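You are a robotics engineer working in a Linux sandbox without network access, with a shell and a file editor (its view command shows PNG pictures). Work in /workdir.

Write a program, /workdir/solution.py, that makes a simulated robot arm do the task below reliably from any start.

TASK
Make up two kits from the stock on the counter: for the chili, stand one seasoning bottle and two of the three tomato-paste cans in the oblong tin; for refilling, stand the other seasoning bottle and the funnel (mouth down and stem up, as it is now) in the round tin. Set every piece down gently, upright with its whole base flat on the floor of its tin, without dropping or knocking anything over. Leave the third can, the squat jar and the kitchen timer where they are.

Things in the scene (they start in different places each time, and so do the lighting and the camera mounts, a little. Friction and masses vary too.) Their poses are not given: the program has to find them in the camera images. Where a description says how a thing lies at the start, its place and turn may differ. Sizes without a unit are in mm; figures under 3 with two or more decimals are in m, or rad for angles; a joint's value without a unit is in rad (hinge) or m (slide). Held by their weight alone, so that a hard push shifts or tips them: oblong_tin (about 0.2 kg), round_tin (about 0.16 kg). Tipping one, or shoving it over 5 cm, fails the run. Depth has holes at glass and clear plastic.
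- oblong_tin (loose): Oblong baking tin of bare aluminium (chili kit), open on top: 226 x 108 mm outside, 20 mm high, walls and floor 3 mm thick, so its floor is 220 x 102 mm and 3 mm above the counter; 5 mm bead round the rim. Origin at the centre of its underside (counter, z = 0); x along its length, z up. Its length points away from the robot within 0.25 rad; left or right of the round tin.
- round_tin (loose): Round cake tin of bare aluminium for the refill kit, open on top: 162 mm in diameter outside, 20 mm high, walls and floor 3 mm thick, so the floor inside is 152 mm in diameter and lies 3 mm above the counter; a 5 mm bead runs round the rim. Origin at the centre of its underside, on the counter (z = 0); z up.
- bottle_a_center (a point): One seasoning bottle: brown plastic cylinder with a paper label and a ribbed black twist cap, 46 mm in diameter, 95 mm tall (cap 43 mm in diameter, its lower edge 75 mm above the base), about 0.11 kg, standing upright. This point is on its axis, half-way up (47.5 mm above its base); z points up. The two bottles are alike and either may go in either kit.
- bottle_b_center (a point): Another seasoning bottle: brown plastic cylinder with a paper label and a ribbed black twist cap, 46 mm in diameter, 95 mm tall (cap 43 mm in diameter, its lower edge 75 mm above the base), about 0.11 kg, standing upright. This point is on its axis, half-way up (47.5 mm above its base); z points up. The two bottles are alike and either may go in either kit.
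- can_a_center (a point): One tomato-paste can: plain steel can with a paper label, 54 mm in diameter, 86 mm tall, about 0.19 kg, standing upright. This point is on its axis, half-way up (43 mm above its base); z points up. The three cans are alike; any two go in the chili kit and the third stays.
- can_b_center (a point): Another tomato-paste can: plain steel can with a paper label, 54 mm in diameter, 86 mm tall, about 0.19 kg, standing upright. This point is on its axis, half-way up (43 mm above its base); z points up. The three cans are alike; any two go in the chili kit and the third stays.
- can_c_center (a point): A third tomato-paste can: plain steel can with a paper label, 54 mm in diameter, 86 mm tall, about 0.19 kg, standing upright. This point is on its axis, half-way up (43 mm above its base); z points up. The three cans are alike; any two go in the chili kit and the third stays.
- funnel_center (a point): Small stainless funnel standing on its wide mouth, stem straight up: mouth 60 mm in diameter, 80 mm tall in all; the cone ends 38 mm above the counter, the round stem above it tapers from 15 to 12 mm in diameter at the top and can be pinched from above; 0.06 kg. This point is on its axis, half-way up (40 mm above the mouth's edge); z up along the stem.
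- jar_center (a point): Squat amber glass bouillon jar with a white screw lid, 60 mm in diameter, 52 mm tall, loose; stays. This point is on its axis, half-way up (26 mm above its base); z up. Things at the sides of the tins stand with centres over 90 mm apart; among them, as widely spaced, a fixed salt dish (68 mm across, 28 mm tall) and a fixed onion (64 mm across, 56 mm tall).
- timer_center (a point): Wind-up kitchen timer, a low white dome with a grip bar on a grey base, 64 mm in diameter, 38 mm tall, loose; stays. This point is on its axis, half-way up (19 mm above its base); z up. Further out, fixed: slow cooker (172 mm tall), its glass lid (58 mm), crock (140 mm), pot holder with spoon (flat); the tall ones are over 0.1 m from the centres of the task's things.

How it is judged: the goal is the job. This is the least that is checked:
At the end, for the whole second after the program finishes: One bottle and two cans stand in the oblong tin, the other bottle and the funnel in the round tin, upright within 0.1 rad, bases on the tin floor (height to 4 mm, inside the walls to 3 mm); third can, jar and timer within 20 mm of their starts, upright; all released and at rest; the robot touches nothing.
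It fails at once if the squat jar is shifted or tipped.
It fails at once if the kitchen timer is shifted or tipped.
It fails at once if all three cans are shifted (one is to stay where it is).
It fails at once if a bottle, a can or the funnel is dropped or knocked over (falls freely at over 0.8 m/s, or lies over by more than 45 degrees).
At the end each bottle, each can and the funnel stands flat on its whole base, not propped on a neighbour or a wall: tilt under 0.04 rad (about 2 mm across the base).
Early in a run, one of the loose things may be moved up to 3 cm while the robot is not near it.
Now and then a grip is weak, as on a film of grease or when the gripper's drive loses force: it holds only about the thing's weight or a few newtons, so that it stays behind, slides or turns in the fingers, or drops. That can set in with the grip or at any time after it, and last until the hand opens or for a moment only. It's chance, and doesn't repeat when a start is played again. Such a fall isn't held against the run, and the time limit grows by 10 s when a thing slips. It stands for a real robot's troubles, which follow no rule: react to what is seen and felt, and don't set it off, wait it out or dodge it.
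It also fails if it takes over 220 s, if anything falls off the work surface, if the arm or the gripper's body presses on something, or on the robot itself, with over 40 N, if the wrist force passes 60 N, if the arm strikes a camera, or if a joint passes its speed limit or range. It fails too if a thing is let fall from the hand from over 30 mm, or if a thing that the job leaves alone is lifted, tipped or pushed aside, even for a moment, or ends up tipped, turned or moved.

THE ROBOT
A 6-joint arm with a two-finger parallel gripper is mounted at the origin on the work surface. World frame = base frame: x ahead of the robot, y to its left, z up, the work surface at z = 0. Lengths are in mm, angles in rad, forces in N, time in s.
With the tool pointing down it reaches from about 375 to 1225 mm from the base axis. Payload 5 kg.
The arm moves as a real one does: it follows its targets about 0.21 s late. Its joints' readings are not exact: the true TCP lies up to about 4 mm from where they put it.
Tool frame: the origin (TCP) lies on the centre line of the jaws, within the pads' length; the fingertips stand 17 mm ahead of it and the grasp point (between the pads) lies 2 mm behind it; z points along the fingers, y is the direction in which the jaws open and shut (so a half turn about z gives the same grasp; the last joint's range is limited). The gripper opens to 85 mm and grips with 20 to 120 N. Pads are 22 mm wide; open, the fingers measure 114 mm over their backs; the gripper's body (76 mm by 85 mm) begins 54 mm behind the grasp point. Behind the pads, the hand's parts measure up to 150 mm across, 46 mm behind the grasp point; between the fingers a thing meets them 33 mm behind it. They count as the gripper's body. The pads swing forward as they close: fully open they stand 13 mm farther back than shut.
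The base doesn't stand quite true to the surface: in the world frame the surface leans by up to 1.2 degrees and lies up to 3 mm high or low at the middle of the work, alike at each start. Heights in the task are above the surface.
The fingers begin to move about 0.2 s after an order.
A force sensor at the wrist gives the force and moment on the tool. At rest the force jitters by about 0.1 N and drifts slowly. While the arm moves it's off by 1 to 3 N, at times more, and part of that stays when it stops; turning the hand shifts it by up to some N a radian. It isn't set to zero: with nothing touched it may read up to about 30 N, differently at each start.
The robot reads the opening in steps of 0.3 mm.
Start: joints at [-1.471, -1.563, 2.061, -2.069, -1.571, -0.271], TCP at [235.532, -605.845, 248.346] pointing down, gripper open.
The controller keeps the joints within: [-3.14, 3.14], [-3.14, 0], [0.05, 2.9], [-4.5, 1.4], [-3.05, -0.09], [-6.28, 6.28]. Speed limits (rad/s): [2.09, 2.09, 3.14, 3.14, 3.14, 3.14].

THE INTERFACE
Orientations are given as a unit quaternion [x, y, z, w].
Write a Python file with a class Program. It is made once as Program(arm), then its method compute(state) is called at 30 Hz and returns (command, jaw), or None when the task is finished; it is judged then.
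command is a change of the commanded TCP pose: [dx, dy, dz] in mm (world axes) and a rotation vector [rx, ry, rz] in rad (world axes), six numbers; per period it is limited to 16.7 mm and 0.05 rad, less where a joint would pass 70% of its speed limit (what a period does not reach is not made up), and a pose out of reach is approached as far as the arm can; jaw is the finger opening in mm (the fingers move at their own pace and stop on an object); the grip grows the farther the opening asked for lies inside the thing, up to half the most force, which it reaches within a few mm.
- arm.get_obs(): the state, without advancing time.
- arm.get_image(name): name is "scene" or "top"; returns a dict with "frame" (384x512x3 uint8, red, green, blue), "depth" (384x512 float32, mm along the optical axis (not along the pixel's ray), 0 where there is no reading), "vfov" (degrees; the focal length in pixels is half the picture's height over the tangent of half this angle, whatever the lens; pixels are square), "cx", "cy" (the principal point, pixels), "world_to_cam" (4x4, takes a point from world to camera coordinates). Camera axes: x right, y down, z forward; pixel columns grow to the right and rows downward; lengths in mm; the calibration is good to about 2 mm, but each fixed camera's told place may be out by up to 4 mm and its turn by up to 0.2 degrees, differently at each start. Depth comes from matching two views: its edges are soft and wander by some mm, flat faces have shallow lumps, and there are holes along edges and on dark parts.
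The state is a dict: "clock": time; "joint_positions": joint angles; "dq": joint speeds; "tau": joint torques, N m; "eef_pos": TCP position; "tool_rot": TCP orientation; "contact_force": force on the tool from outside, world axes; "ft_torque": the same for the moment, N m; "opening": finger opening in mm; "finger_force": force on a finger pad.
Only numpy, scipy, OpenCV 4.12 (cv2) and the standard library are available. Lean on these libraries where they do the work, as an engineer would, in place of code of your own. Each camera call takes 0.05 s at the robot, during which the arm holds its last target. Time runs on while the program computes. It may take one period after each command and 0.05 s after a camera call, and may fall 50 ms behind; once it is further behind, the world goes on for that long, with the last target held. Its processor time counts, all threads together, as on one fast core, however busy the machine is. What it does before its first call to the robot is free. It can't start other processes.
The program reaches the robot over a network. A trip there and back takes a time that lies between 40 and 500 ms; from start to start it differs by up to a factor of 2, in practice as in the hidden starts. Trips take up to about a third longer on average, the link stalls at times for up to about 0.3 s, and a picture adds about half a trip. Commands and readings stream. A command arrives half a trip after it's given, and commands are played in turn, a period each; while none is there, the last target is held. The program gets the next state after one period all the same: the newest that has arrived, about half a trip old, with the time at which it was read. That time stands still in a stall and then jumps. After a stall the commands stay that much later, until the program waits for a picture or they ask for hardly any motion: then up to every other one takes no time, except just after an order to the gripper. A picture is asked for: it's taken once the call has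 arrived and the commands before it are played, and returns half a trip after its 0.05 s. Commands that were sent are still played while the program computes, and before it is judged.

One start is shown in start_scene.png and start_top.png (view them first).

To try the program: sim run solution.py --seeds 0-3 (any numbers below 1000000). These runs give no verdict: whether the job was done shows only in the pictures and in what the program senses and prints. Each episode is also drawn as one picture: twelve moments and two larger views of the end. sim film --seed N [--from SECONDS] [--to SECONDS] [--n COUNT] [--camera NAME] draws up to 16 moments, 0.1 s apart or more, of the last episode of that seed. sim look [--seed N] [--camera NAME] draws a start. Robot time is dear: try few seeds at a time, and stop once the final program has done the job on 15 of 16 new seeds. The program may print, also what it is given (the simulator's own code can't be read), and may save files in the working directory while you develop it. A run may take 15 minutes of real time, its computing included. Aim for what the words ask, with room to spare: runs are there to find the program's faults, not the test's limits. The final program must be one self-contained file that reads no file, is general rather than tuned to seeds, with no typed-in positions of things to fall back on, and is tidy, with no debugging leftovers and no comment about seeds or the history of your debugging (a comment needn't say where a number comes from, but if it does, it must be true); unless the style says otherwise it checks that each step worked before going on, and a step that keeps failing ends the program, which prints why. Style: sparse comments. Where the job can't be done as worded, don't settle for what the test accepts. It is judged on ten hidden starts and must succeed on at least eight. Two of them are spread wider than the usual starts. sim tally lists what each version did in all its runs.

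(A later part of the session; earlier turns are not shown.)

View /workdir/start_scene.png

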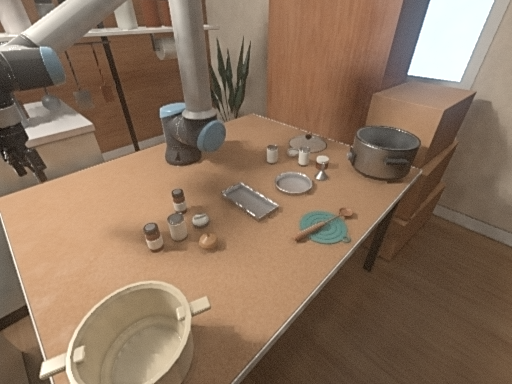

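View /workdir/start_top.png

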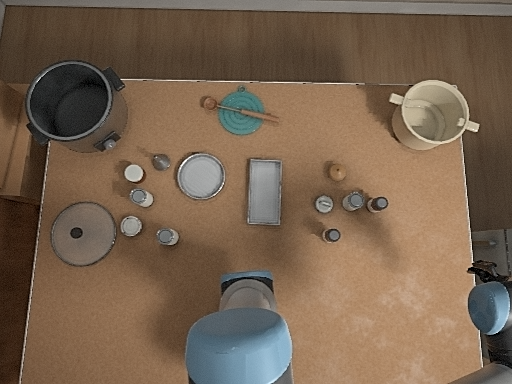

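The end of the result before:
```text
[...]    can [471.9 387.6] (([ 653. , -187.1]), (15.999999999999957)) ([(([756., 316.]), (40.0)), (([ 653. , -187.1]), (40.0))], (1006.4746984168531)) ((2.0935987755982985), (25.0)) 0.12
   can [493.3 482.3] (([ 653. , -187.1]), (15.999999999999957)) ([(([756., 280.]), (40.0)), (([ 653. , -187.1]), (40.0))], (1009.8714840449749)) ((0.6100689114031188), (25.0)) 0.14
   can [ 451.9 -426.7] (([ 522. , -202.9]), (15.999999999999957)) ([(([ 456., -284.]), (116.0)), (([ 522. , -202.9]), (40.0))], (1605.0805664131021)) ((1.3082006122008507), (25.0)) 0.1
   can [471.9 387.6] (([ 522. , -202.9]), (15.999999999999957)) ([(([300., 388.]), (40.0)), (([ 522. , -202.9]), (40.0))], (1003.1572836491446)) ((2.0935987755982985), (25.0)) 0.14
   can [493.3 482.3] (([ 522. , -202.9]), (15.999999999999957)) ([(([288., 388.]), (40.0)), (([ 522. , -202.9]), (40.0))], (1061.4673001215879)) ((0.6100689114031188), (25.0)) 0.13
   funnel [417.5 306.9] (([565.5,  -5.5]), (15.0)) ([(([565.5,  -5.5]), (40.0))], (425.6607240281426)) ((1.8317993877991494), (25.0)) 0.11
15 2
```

```bash
cd /workdir; cat solution.py tail.py > dev.py; time sim run dev.py --seeds 0-1 | sed 's/array//g;s/np.float64//g'; ls pics
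```

```text
seed 0: ran (28.27 s, 1.25 s of it while the program computed)
  peaks (forces smoothed over 0.04 s; joint_speed as a share of its limit): {'wrist_N': 18.26, 'joint_speed': 0.37}
  printed:
    /workdir/data/r1799217675_3315.pkl
    0.9 bias [-0.4 -0.2] [ 0.   0.  -1.3]
    0.9 can [ 381.7 -226.6] [ 512.1 -104.9] 16.000000000000014 [(([ 512.1, -104.9]), (40.0))] yaw 4.58238898038469 25.0 4.58238898038469 25.0 (([ 237.1, -603.8,  253.1]), (3.5123431811812122))
    4.7 gone [np.int64(7), np.int64(13)]
    7.1 close
    10.9 held 51.640000000000136 52.772 57.62277960777283
    14.0 gone [np.int64(81), np.int64(5)]
    16.0 feel
    18.3 touched True 0.7186751463322452
    Stopped: the arm did not reach [ 237. -604.  253.]
seed 1: ran (88.7 s, 3.1 s of it while the program computed)
  peaks (forces smoothed over 0.04 s; joint_speed as a share of its limit): {'wrist_N': 19.68, 'joint_speed': 0.38}
  printed:
    /workdir/data/r1799217675_3316.pkl
    1.0 bias [0.2 0.5] [ 0.   0.  -6.8]
    1.0 can [ 409.7 -174. ] [ 548.6 -203.7] 16.000000000000057 [(([ 548.6, -203.7]), (40.0))] yaw 4.85238898038469 25.0 4.85238898038469 25.0 (([ 237.7, -603.5,  258.8]), (3.512393083845435))
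    5.0 gone [np.int64(7), np.int64(18)]
    7.7 close
    11.5 held 51.52000000000014 53.773999999999994 6.3520485162734985
    14.5 gone [np.int64(91), np.int64(25)]
    16.7 feel
    21.7 touched False -8.0
    28.0 placed onion [  -4.6 -134.5] moved [('can', 6), ('bottle', 21)] [([0., 0.]), ([0., 0.])]
    28.0 can [ 408.4 -168.5] [ 548.6 -203.7] 16.000000000000057 [(([ 548.6, -203.7]), (40.0))] yaw 4.85238898038469 25.0 4.85238898038469 25.0 (([ 237.7, -603.5,  258.8]), (3.512393083845435))
    32.7 gone [np.int64(4), np.int64(2)]
    35.4 close
    39.2 held 51.40000000000014 53.773999999999994 7.586283087730408
    42.2 gone [np.int64(6), np.int64(1)]
    44.3 feel
    49.2 touched False -8.0
    55.5 placed onion [  -4.4 -134.4] moved [('can', 6)] [([0., 0.]), ([0., 0.])]
    55.5 can [ 407.9 -162.6] [ 548.6 -203.7] 16.000000000000057 [(([ 548.6, -203.7]), (40.0))] yaw 4.85238898038469 25.0 4.85238898038469 25.0 (([ 237.7, -603.5,  258.8]), (3.512393083845435))
    60.1 gone [np.int64(4), np.int64(3)]
    62.8 close
    66.6 held 51.40000000000014 52.772 59.262608885765076
    69.7 gone [np.int64(1), np.int64(5)]
    71.8 feel
    74.2 touched True 0.8549029341612879
    80.5 placed can [-2.8  6.4] moved [] [([0., 0.]), ([0., 0.])]
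    80.5 bottle [413.1 217. ] [468.   34.5] 15.0 [(([468. ,  34.5]), (40.0))] yaw 4.71238898038469 25.0 4.71238898038469 25.0 (([ 237.7, -603.5,  258.8]), (3.512393083845435))
    Stopped: the arm did not reach [413. 218. 205.]
seed 0 drawn, picture: /workdir/pics/film_8_0.png
seed 1 drawn, picture: /workdir/pics/film_8_1.png
2 run
film_8_0.png
film_8_1.png

real	1m52.170s
user	0m0.050s
sys	0m0.004s
```

```bash
cd /workdir; cat > st.py <<'E'
import numpy as np,sys
np.set_printoptions(precision=2,suppress=True,linewidth=220)
S=np.fromfile(sys.argv[1]).reshape(-1,23);a,b,k=map(float,sys.argv[2:5])
for r in S[(S[:,0]>=a)&(S[:,0]<=b)][::int(k)]:
    print('%6.2f cmd %6.1f %6.1f %6.1f err %5.1f %5.1f %5.1f jaw %5.1f op %5.1f ff %5.1f F %6.2f %6.2f %6.2f T %6.3f %6.3f %6.3f'%(*r[:4],*(r[4:7]-r[1:4]),*r[8:17]))
E
python3 st.py data/*3315.pkl.st 4 29 5; python3 st.py data/*3316.pkl.st 9 14 3
```

View /workdir/pics/film_8_1.png

```text
  4.02 cmd  381.3 -226.9  193.4 err   0.0  -0.1  11.5 jaw  85.0 op  84.8 ff   0.0 F  -3.93   3.17  -9.02 T  0.004  0.173  0.044
  4.16 cmd  381.3 -226.9  172.6 err   0.0  -0.1  31.9 jaw  85.0 op  84.8 ff   0.0 F  -3.55   2.39  -8.68 T  0.015  0.173  0.052
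  4.35 cmd  381.3 -226.9  150.2 err   0.1  -0.2  46.8 jaw  85.0 op  84.8 ff   0.0 F  -3.55   2.44  -8.92 T  0.003  0.177  0.043
  4.52 cmd  381.3 -226.9  134.2 err   0.2  -0.3  46.4 jaw  85.0 op  84.8 ff   0.0 F  -3.49   3.18  -9.09 T  0.010  0.172  0.048
  5.40 cmd  381.3 -226.9  130.4 err  -0.0   0.0   0.6 jaw  85.0 op  84.8 ff   0.0 F  -3.76   3.26  -8.98 T  0.013  0.168  0.041
  5.58 cmd  381.3 -226.9  124.8 err  -0.0  -0.0   6.2 jaw  85.0 op  84.8 ff   0.0 F  -3.58   2.97  -8.73 T  0.009  0.168  0.048
  5.74 cmd  381.3 -226.9  114.7 err  -0.0  -0.0  15.6 jaw  85.0 op  84.8 ff   0.0 F  -3.17   2.90  -8.23 T  0.016  0.161  0.041
  5.91 cmd  381.3 -226.9  102.1 err   0.0  -0.0  24.2 jaw  85.0 op  84.8 ff   0.0 F  -3.33   2.85  -8.41 T  0.010  0.165  0.049
  6.05 cmd  381.3 -226.9   89.2 err   0.0  -0.1  30.7 jaw  85.0 op  84.8 ff   0.0 F  -3.63   3.10  -8.41 T  0.015  0.168  0.045
  6.24 cmd  381.3 -226.9   77.8 err   0.1  -0.1  29.5 jaw  85.0 op  84.8 ff   0.0 F  -4.27   3.16  -8.74 T  0.013  0.174  0.043
  6.42 cmd  381.3 -226.9   70.2 err   0.1  -0.1  24.0 jaw  85.0 op  84.8 ff   0.0 F  -4.53   3.36  -9.36 T  0.010  0.177  0.048
  6.58 cmd  381.3 -226.9   68.0 err   0.1  -0.1  14.6 jaw  85.0 op  84.8 ff   0.0 F  -3.98   2.84  -8.96 T  0.020  0.165  0.043
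  6.72 cmd  381.3 -226.9   68.0 err   0.0  -0.0   6.8 jaw  85.0 op  84.8 ff   0.0 F  -3.03   3.04  -8.72 T  0.020  0.163  0.051
  6.89 cmd  381.3 -226.9   68.0 err  -0.0   0.0   2.0 jaw  85.0 op  84.8 ff   0.0 F  -3.48   3.02  -8.29 T  0.025  0.168  0.049
  7.06 cmd  381.3 -226.9   68.0 err   0.0   0.0   0.5 jaw  85.0 op  84.8 ff   0.0 F  -3.66   3.13  -8.82 T  0.014  0.170  0.042
  7.24 cmd  381.3 -226.9   68.0 err   0.0  -0.0   0.1 jaw  73.5 op  84.8 ff   0.0 F  -3.41   3.37  -8.90 T  0.021  0.164  0.042
  7.42 cmd  381.3 -226.9   68.0 err  -0.0   0.0  -0.0 jaw  71.0 op  84.8 ff   0.0 F  -3.77   3.24  -9.06 T  0.013  0.165  0.045
  7.56 cmd  381.3 -226.9   68.0 err  -0.0   0.0  -0.0 jaw  68.5 op  76.2 ff   0.0 F  -3.39   3.05  -8.93 T  0.011  0.156  0.043
  7.73 cmd  381.3 -226.9   68.0 err  -0.0   0.0  -0.0 jaw  66.0 op  72.1 ff   0.0 F  -3.39   3.29  -8.72 T  0.014  0.159  0.045
  7.92 cmd  381.3 -226.9   68.0 err  -0.0  -0.0  -0.0 jaw  63.5 op  69.5 ff   0.0 F  -3.56   3.54  -8.90 T  0.009  0.156  0.042
  8.06 cmd  381.3 -226.9   68.0 err   0.0  -0.0   0.0 jaw  61.0 op  67.5 ff   0.0 F  -3.37   3.22  -9.07 T  0.018  0.155  0.045
  8.23 cmd  381.3 -226.9   68.0 err  -0.0  -0.0  -0.0 jaw  58.5 op  64.8 ff   0.0 F  -3.29   3.31  -8.74 T  0.017  0.168  0.044
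  8.38 cmd  381.3 -226.9   68.0 err  -0.0   0.0  -0.0 jaw  57.5 op  62.5 ff   0.0 F  -3.31   3.29  -9.33 T  0.009  0.165  0.048
  8.57 cmd  381.3 -226.9   68.0 err  -0.0   0.0  -0.1 jaw  56.9 op  59.5 ff   0.5 F  -3.76   2.24  -8.21 T -0.270  0.230  0.039
  8.73 cmd  381.3 -226.9   68.0 err   0.1  -0.2   0.1 jaw  56.3 op  57.8 ff   0.4 F  -3.36   2.22  -7.78 T -0.261  0.192  0.041
  8.91 cmd  381.3 -226.9   68.0 err   0.1  -0.2   0.1 jaw  55.7 op  57.1 ff   0.7 F  -3.75   1.65  -7.41 T -0.389  0.214  0.037
  9.07 cmd  381.3 -226.9   68.0 err   0.1  -0.2   0.1 jaw  55.1 op  56.4 ff   0.4 F  -3.57   2.09  -7.80 T -0.258  0.191  0.039
  9.22 cmd  381.3 -226.9   68.0 err   0.1  -0.2   0.1 jaw  54.5 op  56.1 ff   0.7 F  -3.81   1.46  -7.38 T -0.403  0.210  0.038
  9.40 cmd  381.3 -226.9   68.0 err   0.1  -0.2   0.1 jaw  53.9 op  55.4 ff   0.8 F  -3.69   1.25  -7.17 T -0.482  0.236  0.037
  9.58 cmd  381.3 -226.9   68.0 err   0.1  -0.2   0.1 jaw  53.3 op  54.8 ff   0.7 F  -3.72   1.64  -7.51 T -0.400  0.211  0.042
  9.74 cmd  381.3 -226.9   68.0 err   0.1  -0.2   0.1 jaw  52.7 op  54.1 ff   0.4 F  -4.03   2.09  -7.84 T -0.254  0.186  0.040
  9.91 cmd  381.3 -226.9   68.0 err   0.1  -0.3   0.2 jaw  52.1 op  53.8 ff   7.6 F  -4.78   2.46  -4.04 T -0.095  0.435  0.044
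 10.08 cmd  381.3 -226.9   68.0 err   0.1  -0.2   0.2 jaw  51.6 op  53.4 ff  22.8 F  -5.65   4.52  -0.07 T  0.471  0.736  0.054
 10.23 cmd  381.3 -226.9   68.0 err   0.2  -0.3   0.3 jaw  51.6 op  53.1 ff  35.4 F  -6.66   5.55   3.03 T  0.886  0.984  0.064
 10.41 cmd  381.3 -226.9   68.0 err   0.2  -0.3   0.4 jaw  51.6 op  52.8 ff  53.1 F  -8.24   7.43   8.47 T  1.484  1.339  0.072
 10.58 cmd  381.3 -226.9   68.0 err   0.3  -0.3   0.4 jaw  51.6 op  52.8 ff  57.6 F  -7.99   7.58   8.17 T  1.552  1.369  0.076
 10.75 cmd  381.3 -226.9   68.0 err   0.3  -0.3   0.4 jaw  51.6 op  52.8 ff  57.6 F  -8.33   7.79   8.24 T  1.545  1.367  0.080
 10.88 cmd  381.3 -226.9   68.8 err   0.3  -0.3  -0.4 jaw  51.6 op  52.8 ff  57.6 F  -8.09   7.70   8.54 T  1.552  1.376  0.084
 11.08 cmd  381.3 -226.9   76.2 err   0.3  -0.3  -7.8 jaw  51.6 op  52.8 ff  57.6 F  -7.92   7.37   7.93 T  1.531  1.361  0.081
 11.25 cmd  381.3 -226.9   88.0 err  -0.1   0.1 -18.9 jaw  51.6 op  52.8 ff  58.3 F  -3.70   3.17 -11.65 T  0.022  0.190  0.042
 11.42 cmd  381.3 -226.9   99.8 err  -0.2   0.2 -25.1 jaw  51.6 op  52.8 ff  58.3 F  -3.57   2.21 -12.40 T  0.012  0.168  0.044
 11.57 cmd  381.3 -226.9  107.2 err  -0.1   0.1 -23.5 jaw  51.6 op  52.8 ff  58.3 F  -3.80   3.36 -11.55 T  0.008  0.173  0.036
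 11.74 cmd  381.3 -226.9  108.0 err  -0.0   0.0 -13.1 jaw  51.6 op  52.8 ff  58.3 F  -3.15   1.90 -11.16 T  0.002  0.168  0.039
 11.91 cmd  383.7 -224.7  108.0 err  -2.4  -2.2  -4.8 jaw  51.6 op  52.8 ff  58.3 F  -3.00   3.01 -10.45 T  0.013  0.159  0.043
 12.07 cmd  392.4 -216.5  108.0 err -11.1 -10.2  -1.3 jaw  51.6 op  52.8 ff  58.3 F  -3.52   3.24 -11.36 T -0.012  0.190  0.041
 12.22 cmd  406.2 -203.6  108.0 err -23.4 -21.7  -0.5 jaw  51.6 op  52.8 ff  58.3 F  -4.06   3.06 -10.97 T -0.027  0.216  0.047
 12.40 cmd  423.5 -187.5  108.0 err -34.1 -31.7  -0.2 jaw  51.6 op  52.8 ff  58.3 F  -4.76   3.17 -11.88 T -0.037  0.225  0.046
 12.57 cmd  442.6 -169.7  108.0 err -41.1 -38.3  -0.2 jaw  51.6 op  52.8 ff  58.3 F  -3.73   3.81 -11.20 T -0.021  0.208  0.041
 12.75 cmd  462.0 -151.6  108.0 err -44.0 -41.2  -0.1 jaw  51.6 op  52.8 ff  58.3 F  -4.93   2.52 -10.34 T -0.006  0.196  0.045
 12.90 cmd  480.2 -134.6  108.0 err -45.8 -43.1  -0.1 jaw  51.6 op  52.8 ff  58.3 F  -3.91   3.09 -11.75 T -0.009  0.180  0.046
 13.08 cmd  495.5 -120.3  108.0 err -40.7 -38.3  -0.1 jaw  51.6 op  52.8 ff  58.3 F  -2.41   3.22 -10.73 T  0.018  0.171  0.051
 13.23 cmd  506.5 -110.0  108.0 err -35.4 -33.4  -0.1 jaw  51.6 op  52.8 ff  58.3 F  -3.42   3.39 -11.65 T  0.029  0.150  0.042
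 13.41 cmd  511.5 -105.3  108.0 err -23.4 -22.1  -0.1 jaw  51.6 op  52.8 ff  58.3 F  -2.92   3.59 -11.43 T  0.053  0.143  0.046
 13.57 cmd  511.7 -105.2  108.0 err -11.5 -10.8  -0.1 jaw  51.6 op  52.8 ff  58.3 F  -3.77   3.63 -11.45 T  0.053  0.121  0.044
 13.73 cmd  511.7 -105.2  108.0 err  -3.8  -3.4  -0.2 jaw  51.6 op  52.8 ff  58.3 F  -3.16   3.66 -11.05 T  0.063  0.103  0.041
 13.92 cmd  511.7 -105.2  108.0 err  -0.9  -0.7  -0.2 jaw  51.6 op  52.8 ff  58.3 F  -4.01   3.14 -11.22 T  0.033  0.161  0.050
 14.79 cmd  511.7 -105.2  106.6 err  -0.2   0.1   1.2 jaw  51.6 op  52.8 ff  58.3 F  -3.90   3.13 -11.15 T  0.018  0.177  0.048
 14.97 cmd  511.7 -105.2   99.6 err  -0.1   0.1   8.2 jaw  51.6 op  52.8 ff  58.3 F  -3.86   3.30 -11.06 T  0.015  0.175  0.048
 15.13 cmd  511.7 -105.2   90.1 err  -0.1   0.1  16.6 jaw  51.6 op  52.8 ff  58.3 F  -4.33   3.33 -10.72 T  0.016  0.187  0.046
 15.29 cmd  511.7 -105.2   81.6 err  -0.1   0.0  20.3 jaw  51.6 op  52.8 ff  58.3 F  -3.56   3.55 -11.17 T  0.015  0.165  0.040
 15.46 cmd  511.7 -105.2   78.0 err  -0.1   0.1  15.8 jaw  51.6 op  52.8 ff  58.3 F  -3.24   3.75 -10.57 T  0.017  0.174  0.045
 15.63 cmd  511.7 -105.2   78.0 err  -0.1   0.1   7.1 jaw  51.6 op  52.8 ff  58.3 F  -2.95   3.04 -11.41 T  0.016  0.157  0.042
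 15.78 cmd  511.7 -105.2   78.0 err  -0.2   0.1   2.2 jaw  51.6 op  52.8 ff  58.3 F  -3.11   3.47 -11.55 T  0.017  0.172  0.049
 15.97 cmd  511.7 -105.2   78.0 err  -0.2   0.1   0.3 jaw  51.6 op  52.8 ff  58.3 F  -3.76   3.71 -11.23 T  0.032  0.171  0.046
 16.13 cmd  511.7 -105.2   78.0 err  -0.2   0.1  -0.0 jaw  51.6 op  52.8 ff  58.3 F  -3.73   3.31 -11.11 T  0.024  0.172  0.043
 16.28 cmd  511.7 -105.2   77.5 err  -0.2   0.1   0.4 jaw  51.6 op  52.8 ff  58.3 F  -3.84   3.46 -11.34 T  0.022  0.170  0.044
 16.40 cmd  511.7 -105.2   76.9 err  -0.1   0.1   1.0 jaw  51.6 op  52.8 ff  58.3 F  -3.89   3.26 -11.12 T  0.019  0.171  0.039
 16.62 cmd  511.7 -105.2   76.2 err  -0.1   0.1   1.3 jaw  51.6 op  52.8 ff  58.3 F  -3.59   3.25 -11.01 T  0.025  0.175  0.042
 16.80 cmd  511.7 -105.2   75.6 err  -0.2   0.1   1.4 jaw  51.6 op  52.8 ff  58.3 F  -3.42   3.37 -11.06 T  0.022  0.172  0.046
 16.97 cmd  511.7 -105.2   75.1 err  -0.1   0.1   1.5 jaw  51.6 op  52.8 ff  58.3 F  -3.71   2.86 -11.29 T  0.015  0.172  0.049
 17.13 cmd  511.7 -105.2   74.6 err  -0.2   0.1   1.4 jaw  51.6 op  52.8 ff  58.3 F  -3.47   3.20 -10.72 T  0.018  0.164  0.044
 17.28 cmd  511.7 -105.2   73.9 err  -0.1   0.1   1.5 jaw  51.6 op  52.8 ff  58.3 F  -3.48   3.30 -11.03 T  0.011  0.167  0.046
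 17.48 cmd  511.7 -105.2   73.3 err  -0.2   0.1   1.4 jaw  51.6 op  52.8 ff  58.3 F  -3.49   3.17 -11.41 T -0.003  0.175  0.044
 17.64 cmd  511.7 -105.2   72.7 err  -0.2   0.1   1.4 jaw  51.6 op  52.8 ff  58.3 F  -3.49   2.89 -11.59 T -0.004  0.173  0.044
 17.80 cmd  511.7 -105.2   72.1 err  -0.1   0.1   1.4 jaw  51.6 op  52.8 ff  58.3 F  -3.76   3.45 -11.15 T  0.017  0.178  0.044
 17.96 cmd  511.7 -105.2   71.4 err  -0.2   0.1   1.5 jaw  51.6 op  52.8 ff  58.3 F  -3.59   3.25 -11.28 T  0.016  0.165  0.044
 18.14 cmd  511.7 -105.2   70.8 err  -0.1   0.1   1.4 jaw  51.6 op  52.8 ff  58.3 F  -3.58   3.06 -10.79 T  0.026  0.161  0.046
 18.31 cmd  511.7 -105.2   71.7 err  -0.1   0.0  -0.0 jaw  51.6 op  52.8 ff  58.6 F  -4.57   3.22  -4.70 T  0.250  0.429  0.067
 18.38 cmd  511.7 -105.2   71.7 err   0.2  -0.1  -0.1 jaw  51.6 op  52.8 ff  59.1 F  -5.37   3.96  -0.19 T  0.421  0.621  0.068
 18.64 cmd  511.7 -105.2   71.7 err   0.4  -0.2  -0.0 jaw  51.6 op  52.8 ff  58.6 F  -2.85   2.49  -5.22 T -0.058 -0.108  0.023
 18.79 cmd  511.7 -105.2   71.7 err   0.2  -0.1   0.0 jaw  51.6 op  52.8 ff  58.3 F  -2.95   2.65  -7.95 T -0.040  0.010  0.041
 18.98 cmd  511.7 -105.2   71.7 err   0.1  -0.0  -0.0 jaw  51.6 op  52.8 ff  58.3 F  -3.36   2.57  -8.84 T -0.032  0.040  0.038
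 19.13 cmd  511.7 -105.2   71.7 err   0.0  -0.0   0.0 jaw  51.6 op  52.8 ff  58.2 F  -2.88   2.74  -8.86 T -0.034  0.049  0.033
 19.31 cmd  511.7 -105.2   71.7 err   0.0  -0.0   0.0 jaw  53.6 op  52.8 ff  58.2 F  -3.00   2.72  -8.98 T -0.036  0.046  0.036
 19.46 cmd  511.7 -105.2   71.7 err   0.0  -0.0   0.0 jaw  58.6 op  52.8 ff  58.2 F  -3.15   2.79  -8.79 T -0.035  0.039  0.037
 19.61 cmd  511.7 -105.2   71.7 err   0.0   0.0  -0.0 jaw  63.6 op  52.8 ff  58.2 F  -3.05   2.83  -9.07 T -0.032  0.048  0.034
 19.79 cmd  511.7 -105.2   71.7 err  -0.0   0.0  -0.0 jaw  68.6 op  56.4 ff   0.0 F  -3.62   3.16  -8.56 T  0.014  0.157  0.041
 19.96 cmd  511.7 -105.2   71.7 err   0.0   0.0  -0.0 jaw  72.6 op  61.5 ff   0.0 F  -3.47   3.05  -8.47 T  0.014  0.161  0.046
 20.11 cmd  511.7 -105.2   71.7 err   0.0   0.0  -0.0 jaw  72.6 op  65.5 ff   0.0 F  -3.29   2.85  -8.61 T  0.013  0.168  0.046
 20.30 cmd  511.7 -105.2   71.7 err  -0.0   0.0  -0.0 jaw  72.6 op  71.1 ff   0.0 F  -3.60   2.98  -8.39 T  0.020  0.171  0.040
 20.47 cmd  511.7 -105.2   71.7 err  -0.0  -0.0  -0.0 jaw  72.6 op  72.5 ff   0.0 F  -3.53   2.81  -8.70 T  0.013  0.165  0.042
 20.63 cmd  511.7 -105.2   71.7 err   0.0   0.0  -0.0 jaw  72.6 op  72.5 ff   0.0 F  -3.39   2.88  -8.77 T  0.022  0.161  0.049
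 20.78 cmd  511.7 -105.2   73.1 err  -0.0   0.0  -1.4 jaw  72.6 op  72.5 ff   0.0 F  -3.50   2.94  -8.80 T  0.012  0.161  0.042
 20.98 cmd  511.7 -105.2   85.6 err  -0.0   0.0 -13.9 jaw  72.6 op  72.5 ff   0.0 F  -3.44   2.99  -8.85 T  0.009  0.160  0.044
 21.12 cmd  511.7 -105.2  103.7 err  -0.1   0.0 -30.7 jaw  72.6 op  72.5 ff   0.0 F  -3.24   3.44  -9.46 T  0.016  0.161  0.047
 21.29 cmd  511.7 -105.2  118.0 err  -0.1   0.0 -36.6 jaw  72.6 op  72.5 ff   0.0 F  -3.54   4.07  -9.69 T  0.025  0.173  0.052
 21.45 cmd  511.7 -105.2  123.4 err   0.1  -0.0 -27.9 jaw  72.6 op  72.5 ff   0.0 F  -3.74   2.95  -8.92 T  0.029  0.177  0.050
 21.62 cmd  511.7 -105.2  144.7 err   0.2  -0.1 -33.7 jaw  72.6 op  72.5 ff   0.0 F  -3.22   3.25  -8.52 T  0.010  0.161  0.046
 21.80 cmd  511.7 -105.2  175.4 err   0.1  -0.0 -54.4 jaw  72.6 op  72.5 ff   0.0 F  -3.35   3.45  -9.28 T  0.028  0.169  0.040
 21.96 cmd  511.7 -105.2  199.9 err   0.1  -0.0 -63.3 jaw  72.6 op  72.5 ff   0.0 F  -3.13   4.30  -9.50 T  0.017  0.168  0.047
 22.14 cmd  511.8 -107.6  205.2 err   0.3   2.2 -39.9 jaw  72.6 op  72.5 ff   0.0 F  -2.74   3.57  -8.97 T  0.015  0.153  0.047
 22.15 cmd  511.9 -132.8  207.5 err   0.2  27.3 -40.7 jaw  72.6 op  72.5 ff   0.0 F  -3.52   3.43  -9.54 T  0.017  0.158  0.041
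 22.47 cmd  508.8 -181.1  211.7 err   3.2  75.8 -10.9 jaw  72.6 op  72.5 ff   0.0 F  -4.00   3.45  -8.67 T  0.033  0.167  0.045
 22.64 cmd  497.3 -246.7  217.5 err  14.5 137.8 -13.1 jaw  72.6 op  72.5 ff   0.0 F  -4.39   3.87  -8.75 T  0.154  0.167  0.044
 22.79 cmd  473.2 -322.4  224.1 err  38.7 196.4 -17.5 jaw  72.6 op  72.5 ff   0.0 F  -3.12   4.71  -9.36 T  0.204  0.142  0.046
 22.97 cmd  435.1 -400.1  231.2 err  75.0 232.4 -20.7 jaw  72.6 op  72.5 ff   0.0 F  -4.99   5.15  -9.63 T  0.177  0.110  0.047
 23.14 cmd  385.5 -471.6  238.1 err 115.5 241.9 -22.0 jaw  72.6 op  72.5 ff   0.0 F  -2.75   5.89  -7.86 T  0.157  0.057  0.044
 23.31 cmd  331.0 -530.6  244.2 err 150.2 229.4 -21.9 jaw  72.6 op  72.5 ff   0.0 F  -2.53   5.36  -8.98 T  0.113  0.030  0.047
 23.46 cmd  281.1 -573.0  249.2 err 171.5 205.3 -20.8 jaw  72.6 op  72.5 ff   0.0 F  -0.20   4.27  -8.31 T  0.084  0.009  0.042
 23.63 cmd  246.7 -597.5  252.3 err 160.7 156.1 -17.1 jaw  72.6 op  72.5 ff   0.0 F   2.26   6.17  -9.49 T  0.071  0.008  0.050
 23.81 cmd  237.1 -603.8  253.1 err 116.4  98.2 -11.4 jaw  72.6 op  72.5 ff   0.0 F   3.48   5.45  -9.29 T  0.043  0.042  0.049
 23.96 cmd  237.1 -603.8  253.1 err  70.9  55.8  -6.6 jaw  72.6 op  72.5 ff   0.0 F   3.72   4.20  -8.83 T  0.027  0.113  0.054
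 24.06 cmd  237.1 -603.8  253.1 err  45.0  35.1  -4.3 jaw  72.6 op  72.5 ff   0.0 F   0.51   5.44 -10.02 T  0.025  0.151  0.047
 24.30 cmd  237.1 -603.8  253.1 err  11.0  11.2  -1.3 jaw  72.6 op  72.5 ff   0.0 F   2.39   5.03  -8.91 T  0.087  0.107  0.043
 24.46 cmd  237.1 -603.8  253.1 err   5.8   7.9  -0.8 jaw  72.6 op  72.5 ff   0.0 F   2.06   5.08  -8.83 T  0.146  0.037  0.050
 24.62 cmd  237.1 -603.8  253.1 err   4.5   7.0  -0.7 jaw  72.6 op  72.5 ff   0.0 F   3.08   5.77  -8.51 T  0.164  0.004  0.054
 24.79 cmd  237.1 -603.8  253.1 err   4.2   6.8  -0.6 jaw  72.6 op  72.5 ff   0.0 F   2.44   5.64  -8.69 T  0.174  0.015  0.052
 24.93 cmd  237.1 -603.8  253.1 err   4.1   6.8  -0.6 jaw  72.6 op  72.5 ff   0.0 F   2.49   6.00  -8.70 T  0.175  0.011  0.058
 25.14 cmd  237.1 -603.8  253.1 err   4.1   6.8  -0.7 jaw  72.6 op  72.5 ff   0.0 F   2.59   5.64  -8.64 T  0.168  0.011  0.052
 25.31 cmd  237.1 -603.8  253.1 err   4.1   6.8  -0.7 jaw  72.6 op  72.5 ff   0.0 F   2.70   5.75  -8.45 T  0.167  0.008  0.057
 25.48 cmd  237.1 -603.8  253.1 err   4.1   6.8  -0.6 jaw  72.6 op  72.5 ff   0.0 F   2.71   6.03  -8.88 T  0.171  0.009  0.059
 25.64 cmd  237.1 -603.8  253.1 err   4.1   6.8  -0.7 jaw  72.6 op  72.5 ff   0.0 F   2.52   6.06  -8.89 T  0.172  0.012  0.059
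 25.78 cmd  237.1 -603.8  253.1 err   4.1   6.8  -0.6 jaw  72.6 op  72.5 ff   0.0 F   2.80   6.02  -8.69 T  0.166  0.011  0.051
 25.95 cmd  237.1 -603.8  253.1 err   4.1   6.8  -0.7 jaw  72.6 op  72.5 ff   0.0 F   2.59   5.94  -8.65 T  0.166  0.007  0.053
 26.12 cmd  237.1 -603.8  253.1 err   4.1   6.8  -0.7 jaw  72.6 op  72.5 ff   0.0 F   2.46   5.77  -8.70 T  0.165  0.009  0.052
 26.31 cmd  237.1 -603.8  253.1 err   4.1   6.8  -0.6 jaw  72.6 op  72.5 ff   0.0 F   2.66   5.61  -8.87 T  0.172  0.014  0.052
 26.46 cmd  237.1 -603.8  253.1 err   4.1   6.8  -0.7 jaw  72.6 op  72.5 ff   0.0 F   2.47   5.91  -8.56 T  0.166  0.011  0.051
 26.64 cmd  237.1 -603.8  253.1 err   4.1   6.8  -0.7 jaw  72.6 op  72.5 ff   0.0 F   2.71   5.68  -8.83 T  0.165  0.011  0.053
 26.80 cmd  237.1 -603.8  253.1 err   4.1   6.8  -0.7 jaw  72.6 op  72.5 ff   0.0 F   2.55   5.55  -8.85 T  0.169  0.009  0.052
  9.01 cmd  409.9 -173.5   68.0 err   0.1  -0.2   0.1 jaw  57.5 op  62.8 ff   1.0 F   2.16  -2.35   0.18 T -0.710 -0.035 -0.001
  9.11 cmd  409.9 -173.5   68.0 err   0.2  -0.2   0.2 jaw  57.2 op  61.5 ff   0.9 F   2.51  -2.61   0.17 T -0.695 -0.035 -0.001
  9.20 cmd  409.9 -173.5   68.0 err   0.1  -0.2   0.1 jaw  56.8 op  60.1 ff   0.5 F   2.27  -0.79  -0.94 T -0.314 -0.005  0.001
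  9.31 cmd  409.9 -173.5   68.0 err   0.1  -0.2   0.1 jaw  56.4 op  58.4 ff   0.9 F   2.41  -2.14   0.15 T -0.698 -0.036  0.004
  9.40 cmd  409.9 -173.5   68.0 err   0.2  -0.2   0.2 jaw  56.1 op  57.8 ff   0.8 F   2.31  -1.23  -0.46 T -0.482 -0.021  0.004
  9.52 cmd  409.9 -173.5   68.0 err   0.1  -0.2   0.2 jaw  55.7 op  57.4 ff   0.5 F   2.41  -0.75  -0.53 T -0.328 -0.021  0.009
  9.59 cmd  409.9 -173.5   68.0 err   0.2  -0.3   0.2 jaw  55.4 op  57.1 ff   0.8 F   2.40  -1.05  -0.38 T -0.454 -0.047  0.009
  9.70 cmd  409.9 -173.5   68.0 err   0.1  -0.2   0.1 jaw  55.0 op  56.8 ff   0.8 F   2.39  -1.15  -0.21 T -0.485 -0.046  0.010
  9.81 cmd  409.9 -173.5   68.0 err   0.2  -0.2   0.2 jaw  54.6 op  56.4 ff   0.7 F   2.45  -1.49  -0.08 T -0.491 -0.033  0.006
  9.91 cmd  409.9 -173.5   68.0 err   0.2  -0.3   0.2 jaw  54.3 op  55.8 ff   0.9 F   2.28  -1.73   0.19 T -0.575 -0.033  0.011
 10.02 cmd  409.9 -173.5   68.0 err   0.2  -0.3   0.2 jaw  53.9 op  55.4 ff   0.6 F   2.32  -0.68  -0.92 T -0.356 -0.034  0.003
 10.11 cmd  409.9 -173.5   68.0 err   0.2  -0.2   0.2 jaw  53.6 op  55.1 ff   0.9 F   2.02  -1.58   0.56 T -0.581 -0.038  0.000
 10.22 cmd  409.9 -173.5   68.0 err   0.2  -0.2   0.2 jaw  53.2 op  54.8 ff   0.6 F   2.64  -0.92  -0.93 T -0.347 -0.026  0.006
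 10.31 cmd  409.9 -173.5   68.0 err   0.2  -0.2   0.2 jaw  52.8 op  54.4 ff   0.9 F   2.34  -1.71   0.08 T -0.574 -0.038 -0.004
 10.38 cmd  409.9 -173.5   68.0 err   0.2  -0.3   0.2 jaw  52.5 op  54.1 ff   0.6 F   2.57  -1.02  -0.66 T -0.358 -0.030  0.005
 10.48 cmd  409.9 -173.5   68.0 err   0.2  -0.3   0.2 jaw  52.1 op  53.8 ff   3.4 F   1.95  -0.89   1.69 T -0.363  0.092  0.006
 10.56 cmd  409.9 -173.5   68.0 err   0.2  -0.3   0.2 jaw  51.8 op  53.8 ff   9.4 F   1.32  -0.07   2.90 T -0.110  0.290  0.007
 10.71 cmd  409.9 -173.5   68.0 err   0.2  -0.3   0.3 jaw  51.5 op  53.4 ff  23.8 F  -0.08   1.28   7.69 T  0.301  0.690  0.023
 10.81 cmd  409.9 -173.5   68.0 err   0.3  -0.3   0.3 jaw  51.5 op  53.4 ff  33.6 F  -1.28   2.04  10.26 T  0.599  0.938  0.022
 10.92 cmd  409.9 -173.5   68.0 err   0.3  -0.3   0.4 jaw  51.5 op  53.1 ff  44.5 F  -1.72   3.13  12.35 T  0.940  1.192  0.033
 11.02 cmd  409.9 -173.5   68.0 err   0.2  -0.3   0.3 jaw  51.5 op  53.4 ff  25.4 F   2.49   0.06  -3.05 T -0.057 -0.011  0.013
 11.09 cmd  409.9 -173.5   68.0 err   0.1  -0.1   0.1 jaw  51.5 op  53.8 ff   7.0 F   2.79  -0.30  -1.60 T -0.208 -0.093  0.007
 11.18 cmd  409.9 -173.5   68.0 err   0.1  -0.1   0.1 jaw  51.5 op  53.8 ff   6.4 F   2.83  -0.16  -1.58 T -0.207 -0.072  0.008
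 11.30 cmd  409.9 -173.5   68.0 err   0.1  -0.1   0.1 jaw  51.5 op  53.8 ff   6.4 F   2.70  -0.09  -1.70 T -0.203 -0.069  0.000
 11.38 cmd  409.9 -173.5   68.0 err   0.1  -0.1   0.1 jaw  51.5 op  53.8 ff   6.4 F   3.11  -0.11  -1.43 T -0.202 -0.070  0.009
 11.51 cmd  409.9 -173.5   68.2 err   0.0  -0.1  -0.1 jaw  51.5 op  53.8 ff   6.4 F   2.83  -0.22  -1.58 T -0.205 -0.065  0.004
 11.60 cmd  409.9 -173.5   71.0 err   0.1  -0.1  -2.9 jaw  51.5 op  53.8 ff   6.4 F   2.78  -0.00  -1.40 T -0.210 -0.075  0.003
 11.72 cmd  409.9 -173.5   76.2 err   0.1  -0.1  -8.1 jaw  51.5 op  53.8 ff   6.4 F   2.78  -0.26  -1.51 T -0.203 -0.075  0.010
 11.81 cmd  409.9 -173.5   83.0 err   0.0  -0.1 -14.9 jaw  51.5 op  53.8 ff   6.3 F   2.47  -0.12  -2.92 T -0.195 -0.031  0.009
 11.91 cmd  409.9 -173.5   90.5 err  -0.0  -0.0 -21.7 jaw  51.5 op  53.8 ff   6.1 F   2.32  -0.08  -2.74 T -0.215  0.010  0.006
 11.98 cmd  409.9 -173.5   97.6 err  -0.1   0.0 -27.1 jaw  51.5 op  53.8 ff   5.9 F   2.72  -1.03  -3.25 T -0.220  0.002  0.002
 12.10 cmd  409.9 -173.5  103.5 err  -0.1  -0.0 -28.2 jaw  51.5 op  53.8 ff   5.1 F   2.99   0.46  -3.94 T -0.141  0.024  0.005
 12.22 cmd  409.9 -173.5  107.2 err  -0.0  -0.0 -25.0 jaw  51.5 op  53.8 ff   5.9 F   2.69   0.57  -2.35 T -0.012  0.037  0.012
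 12.32 cmd  409.9 -173.5  108.0 err   0.0  -0.0 -19.2 jaw  51.5 op  53.8 ff   6.3 F   2.31   0.12  -3.39 T  0.062  0.051  0.005
 12.42 cmd  409.9 -173.5  108.0 err   0.1  -0.1 -12.5 jaw  51.5 op  53.4 ff   6.4 F   1.86   0.14  -1.90 T  0.083  0.046  0.009
 12.46 cmd  411.8 -173.9  108.0 err  -1.8   0.4 -10.0 jaw  51.5 op  53.4 ff   6.4 F   2.05   0.81  -2.24 T  0.096  0.045  0.012
 12.60 cmd  417.0 -175.0  108.0 err  -6.9   1.4  -3.7 jaw  51.5 op  51.4 ff   0.0 F   2.15   0.54  -1.49 T -0.012  0.030  0.014
 12.69 cmd  425.0 -176.7  108.0 err -15.0   3.1  -1.7 jaw  51.5 op  51.4 ff   0.0 F   1.82   0.56  -1.44 T -0.008  0.046  0.005
 12.81 cmd  435.3 -178.9  108.0 err -24.9   5.4  -0.6 jaw  51.5 op  51.4 ff   0.0 F   1.73   0.55  -2.20 T -0.003  0.081  0.012
 12.89 cmd  447.4 -181.5  108.0 err -35.6   7.6  -0.3 jaw  51.5 op  51.4 ff   0.0 F   2.23   0.27  -2.32 T  0.008  0.089  0.016
 13.01 cmd  460.7 -184.3  108.0 err -44.2   9.4  -0.1 jaw  51.5 op  51.4 ff   0.0 F   1.77  -0.65  -1.47 T -0.008  0.065 -0.002
 13.09 cmd  474.7 -187.3  108.0 err -53.2  11.3  -0.0 jaw  51.5 op  51.4 ff   0.0 F   1.84   1.55  -2.41 T  0.011  0.090  0.012
 13.21 cmd  488.9 -190.4  108.0 err -57.8  12.3   0.1 jaw  51.5 op  51.4 ff   0.0 F   2.22   0.59  -0.98 T  0.003  0.082  0.007
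 13.31 cmd  502.7 -193.3  108.0 err -61.1  12.9   0.2 jaw  51.5 op  51.4 ff   0.0 F   2.75   1.10  -2.39 T -0.007  0.076  0.007
 13.42 cmd  515.6 -196.1  108.0 err -60.8  12.8   0.3 jaw  51.5 op  51.4 ff   0.0 F   1.59  -0.21  -2.64 T -0.002  0.067  0.012
 13.50 cmd  527.2 -198.6  108.0 err -61.4  12.9   0.3 jaw  51.5 op  51.4 ff   0.0 F   1.33   0.43  -2.11 T -0.004  0.054  0.016
 13.56 cmd  536.8 -200.6  108.0 err -63.0  13.2   0.3 jaw  51.5 op  51.4 ff   0.0 F   1.85  -0.28  -1.35 T -0.009  0.048  0.010
 13.72 cmd  543.9 -202.1  108.0 err -48.5  10.0   0.3 jaw  51.5 op  51.4 ff   0.0 F   1.55  -0.15  -2.88 T -0.007  0.027  0.015
 13.81 cmd  548.1 -203.0  108.0 err -40.6   8.4   0.3 jaw  51.5 op  51.4 ff   0.0 F   2.93  -0.63  -2.54 T -0.009  0.016  0.005
 13.91 cmd  548.9 -203.2  108.0 err -29.5   6.1   0.2 jaw  51.5 op  51.4 ff   0.0 F   2.75  -0.19  -2.32 T -0.013  0.012  0.008
```

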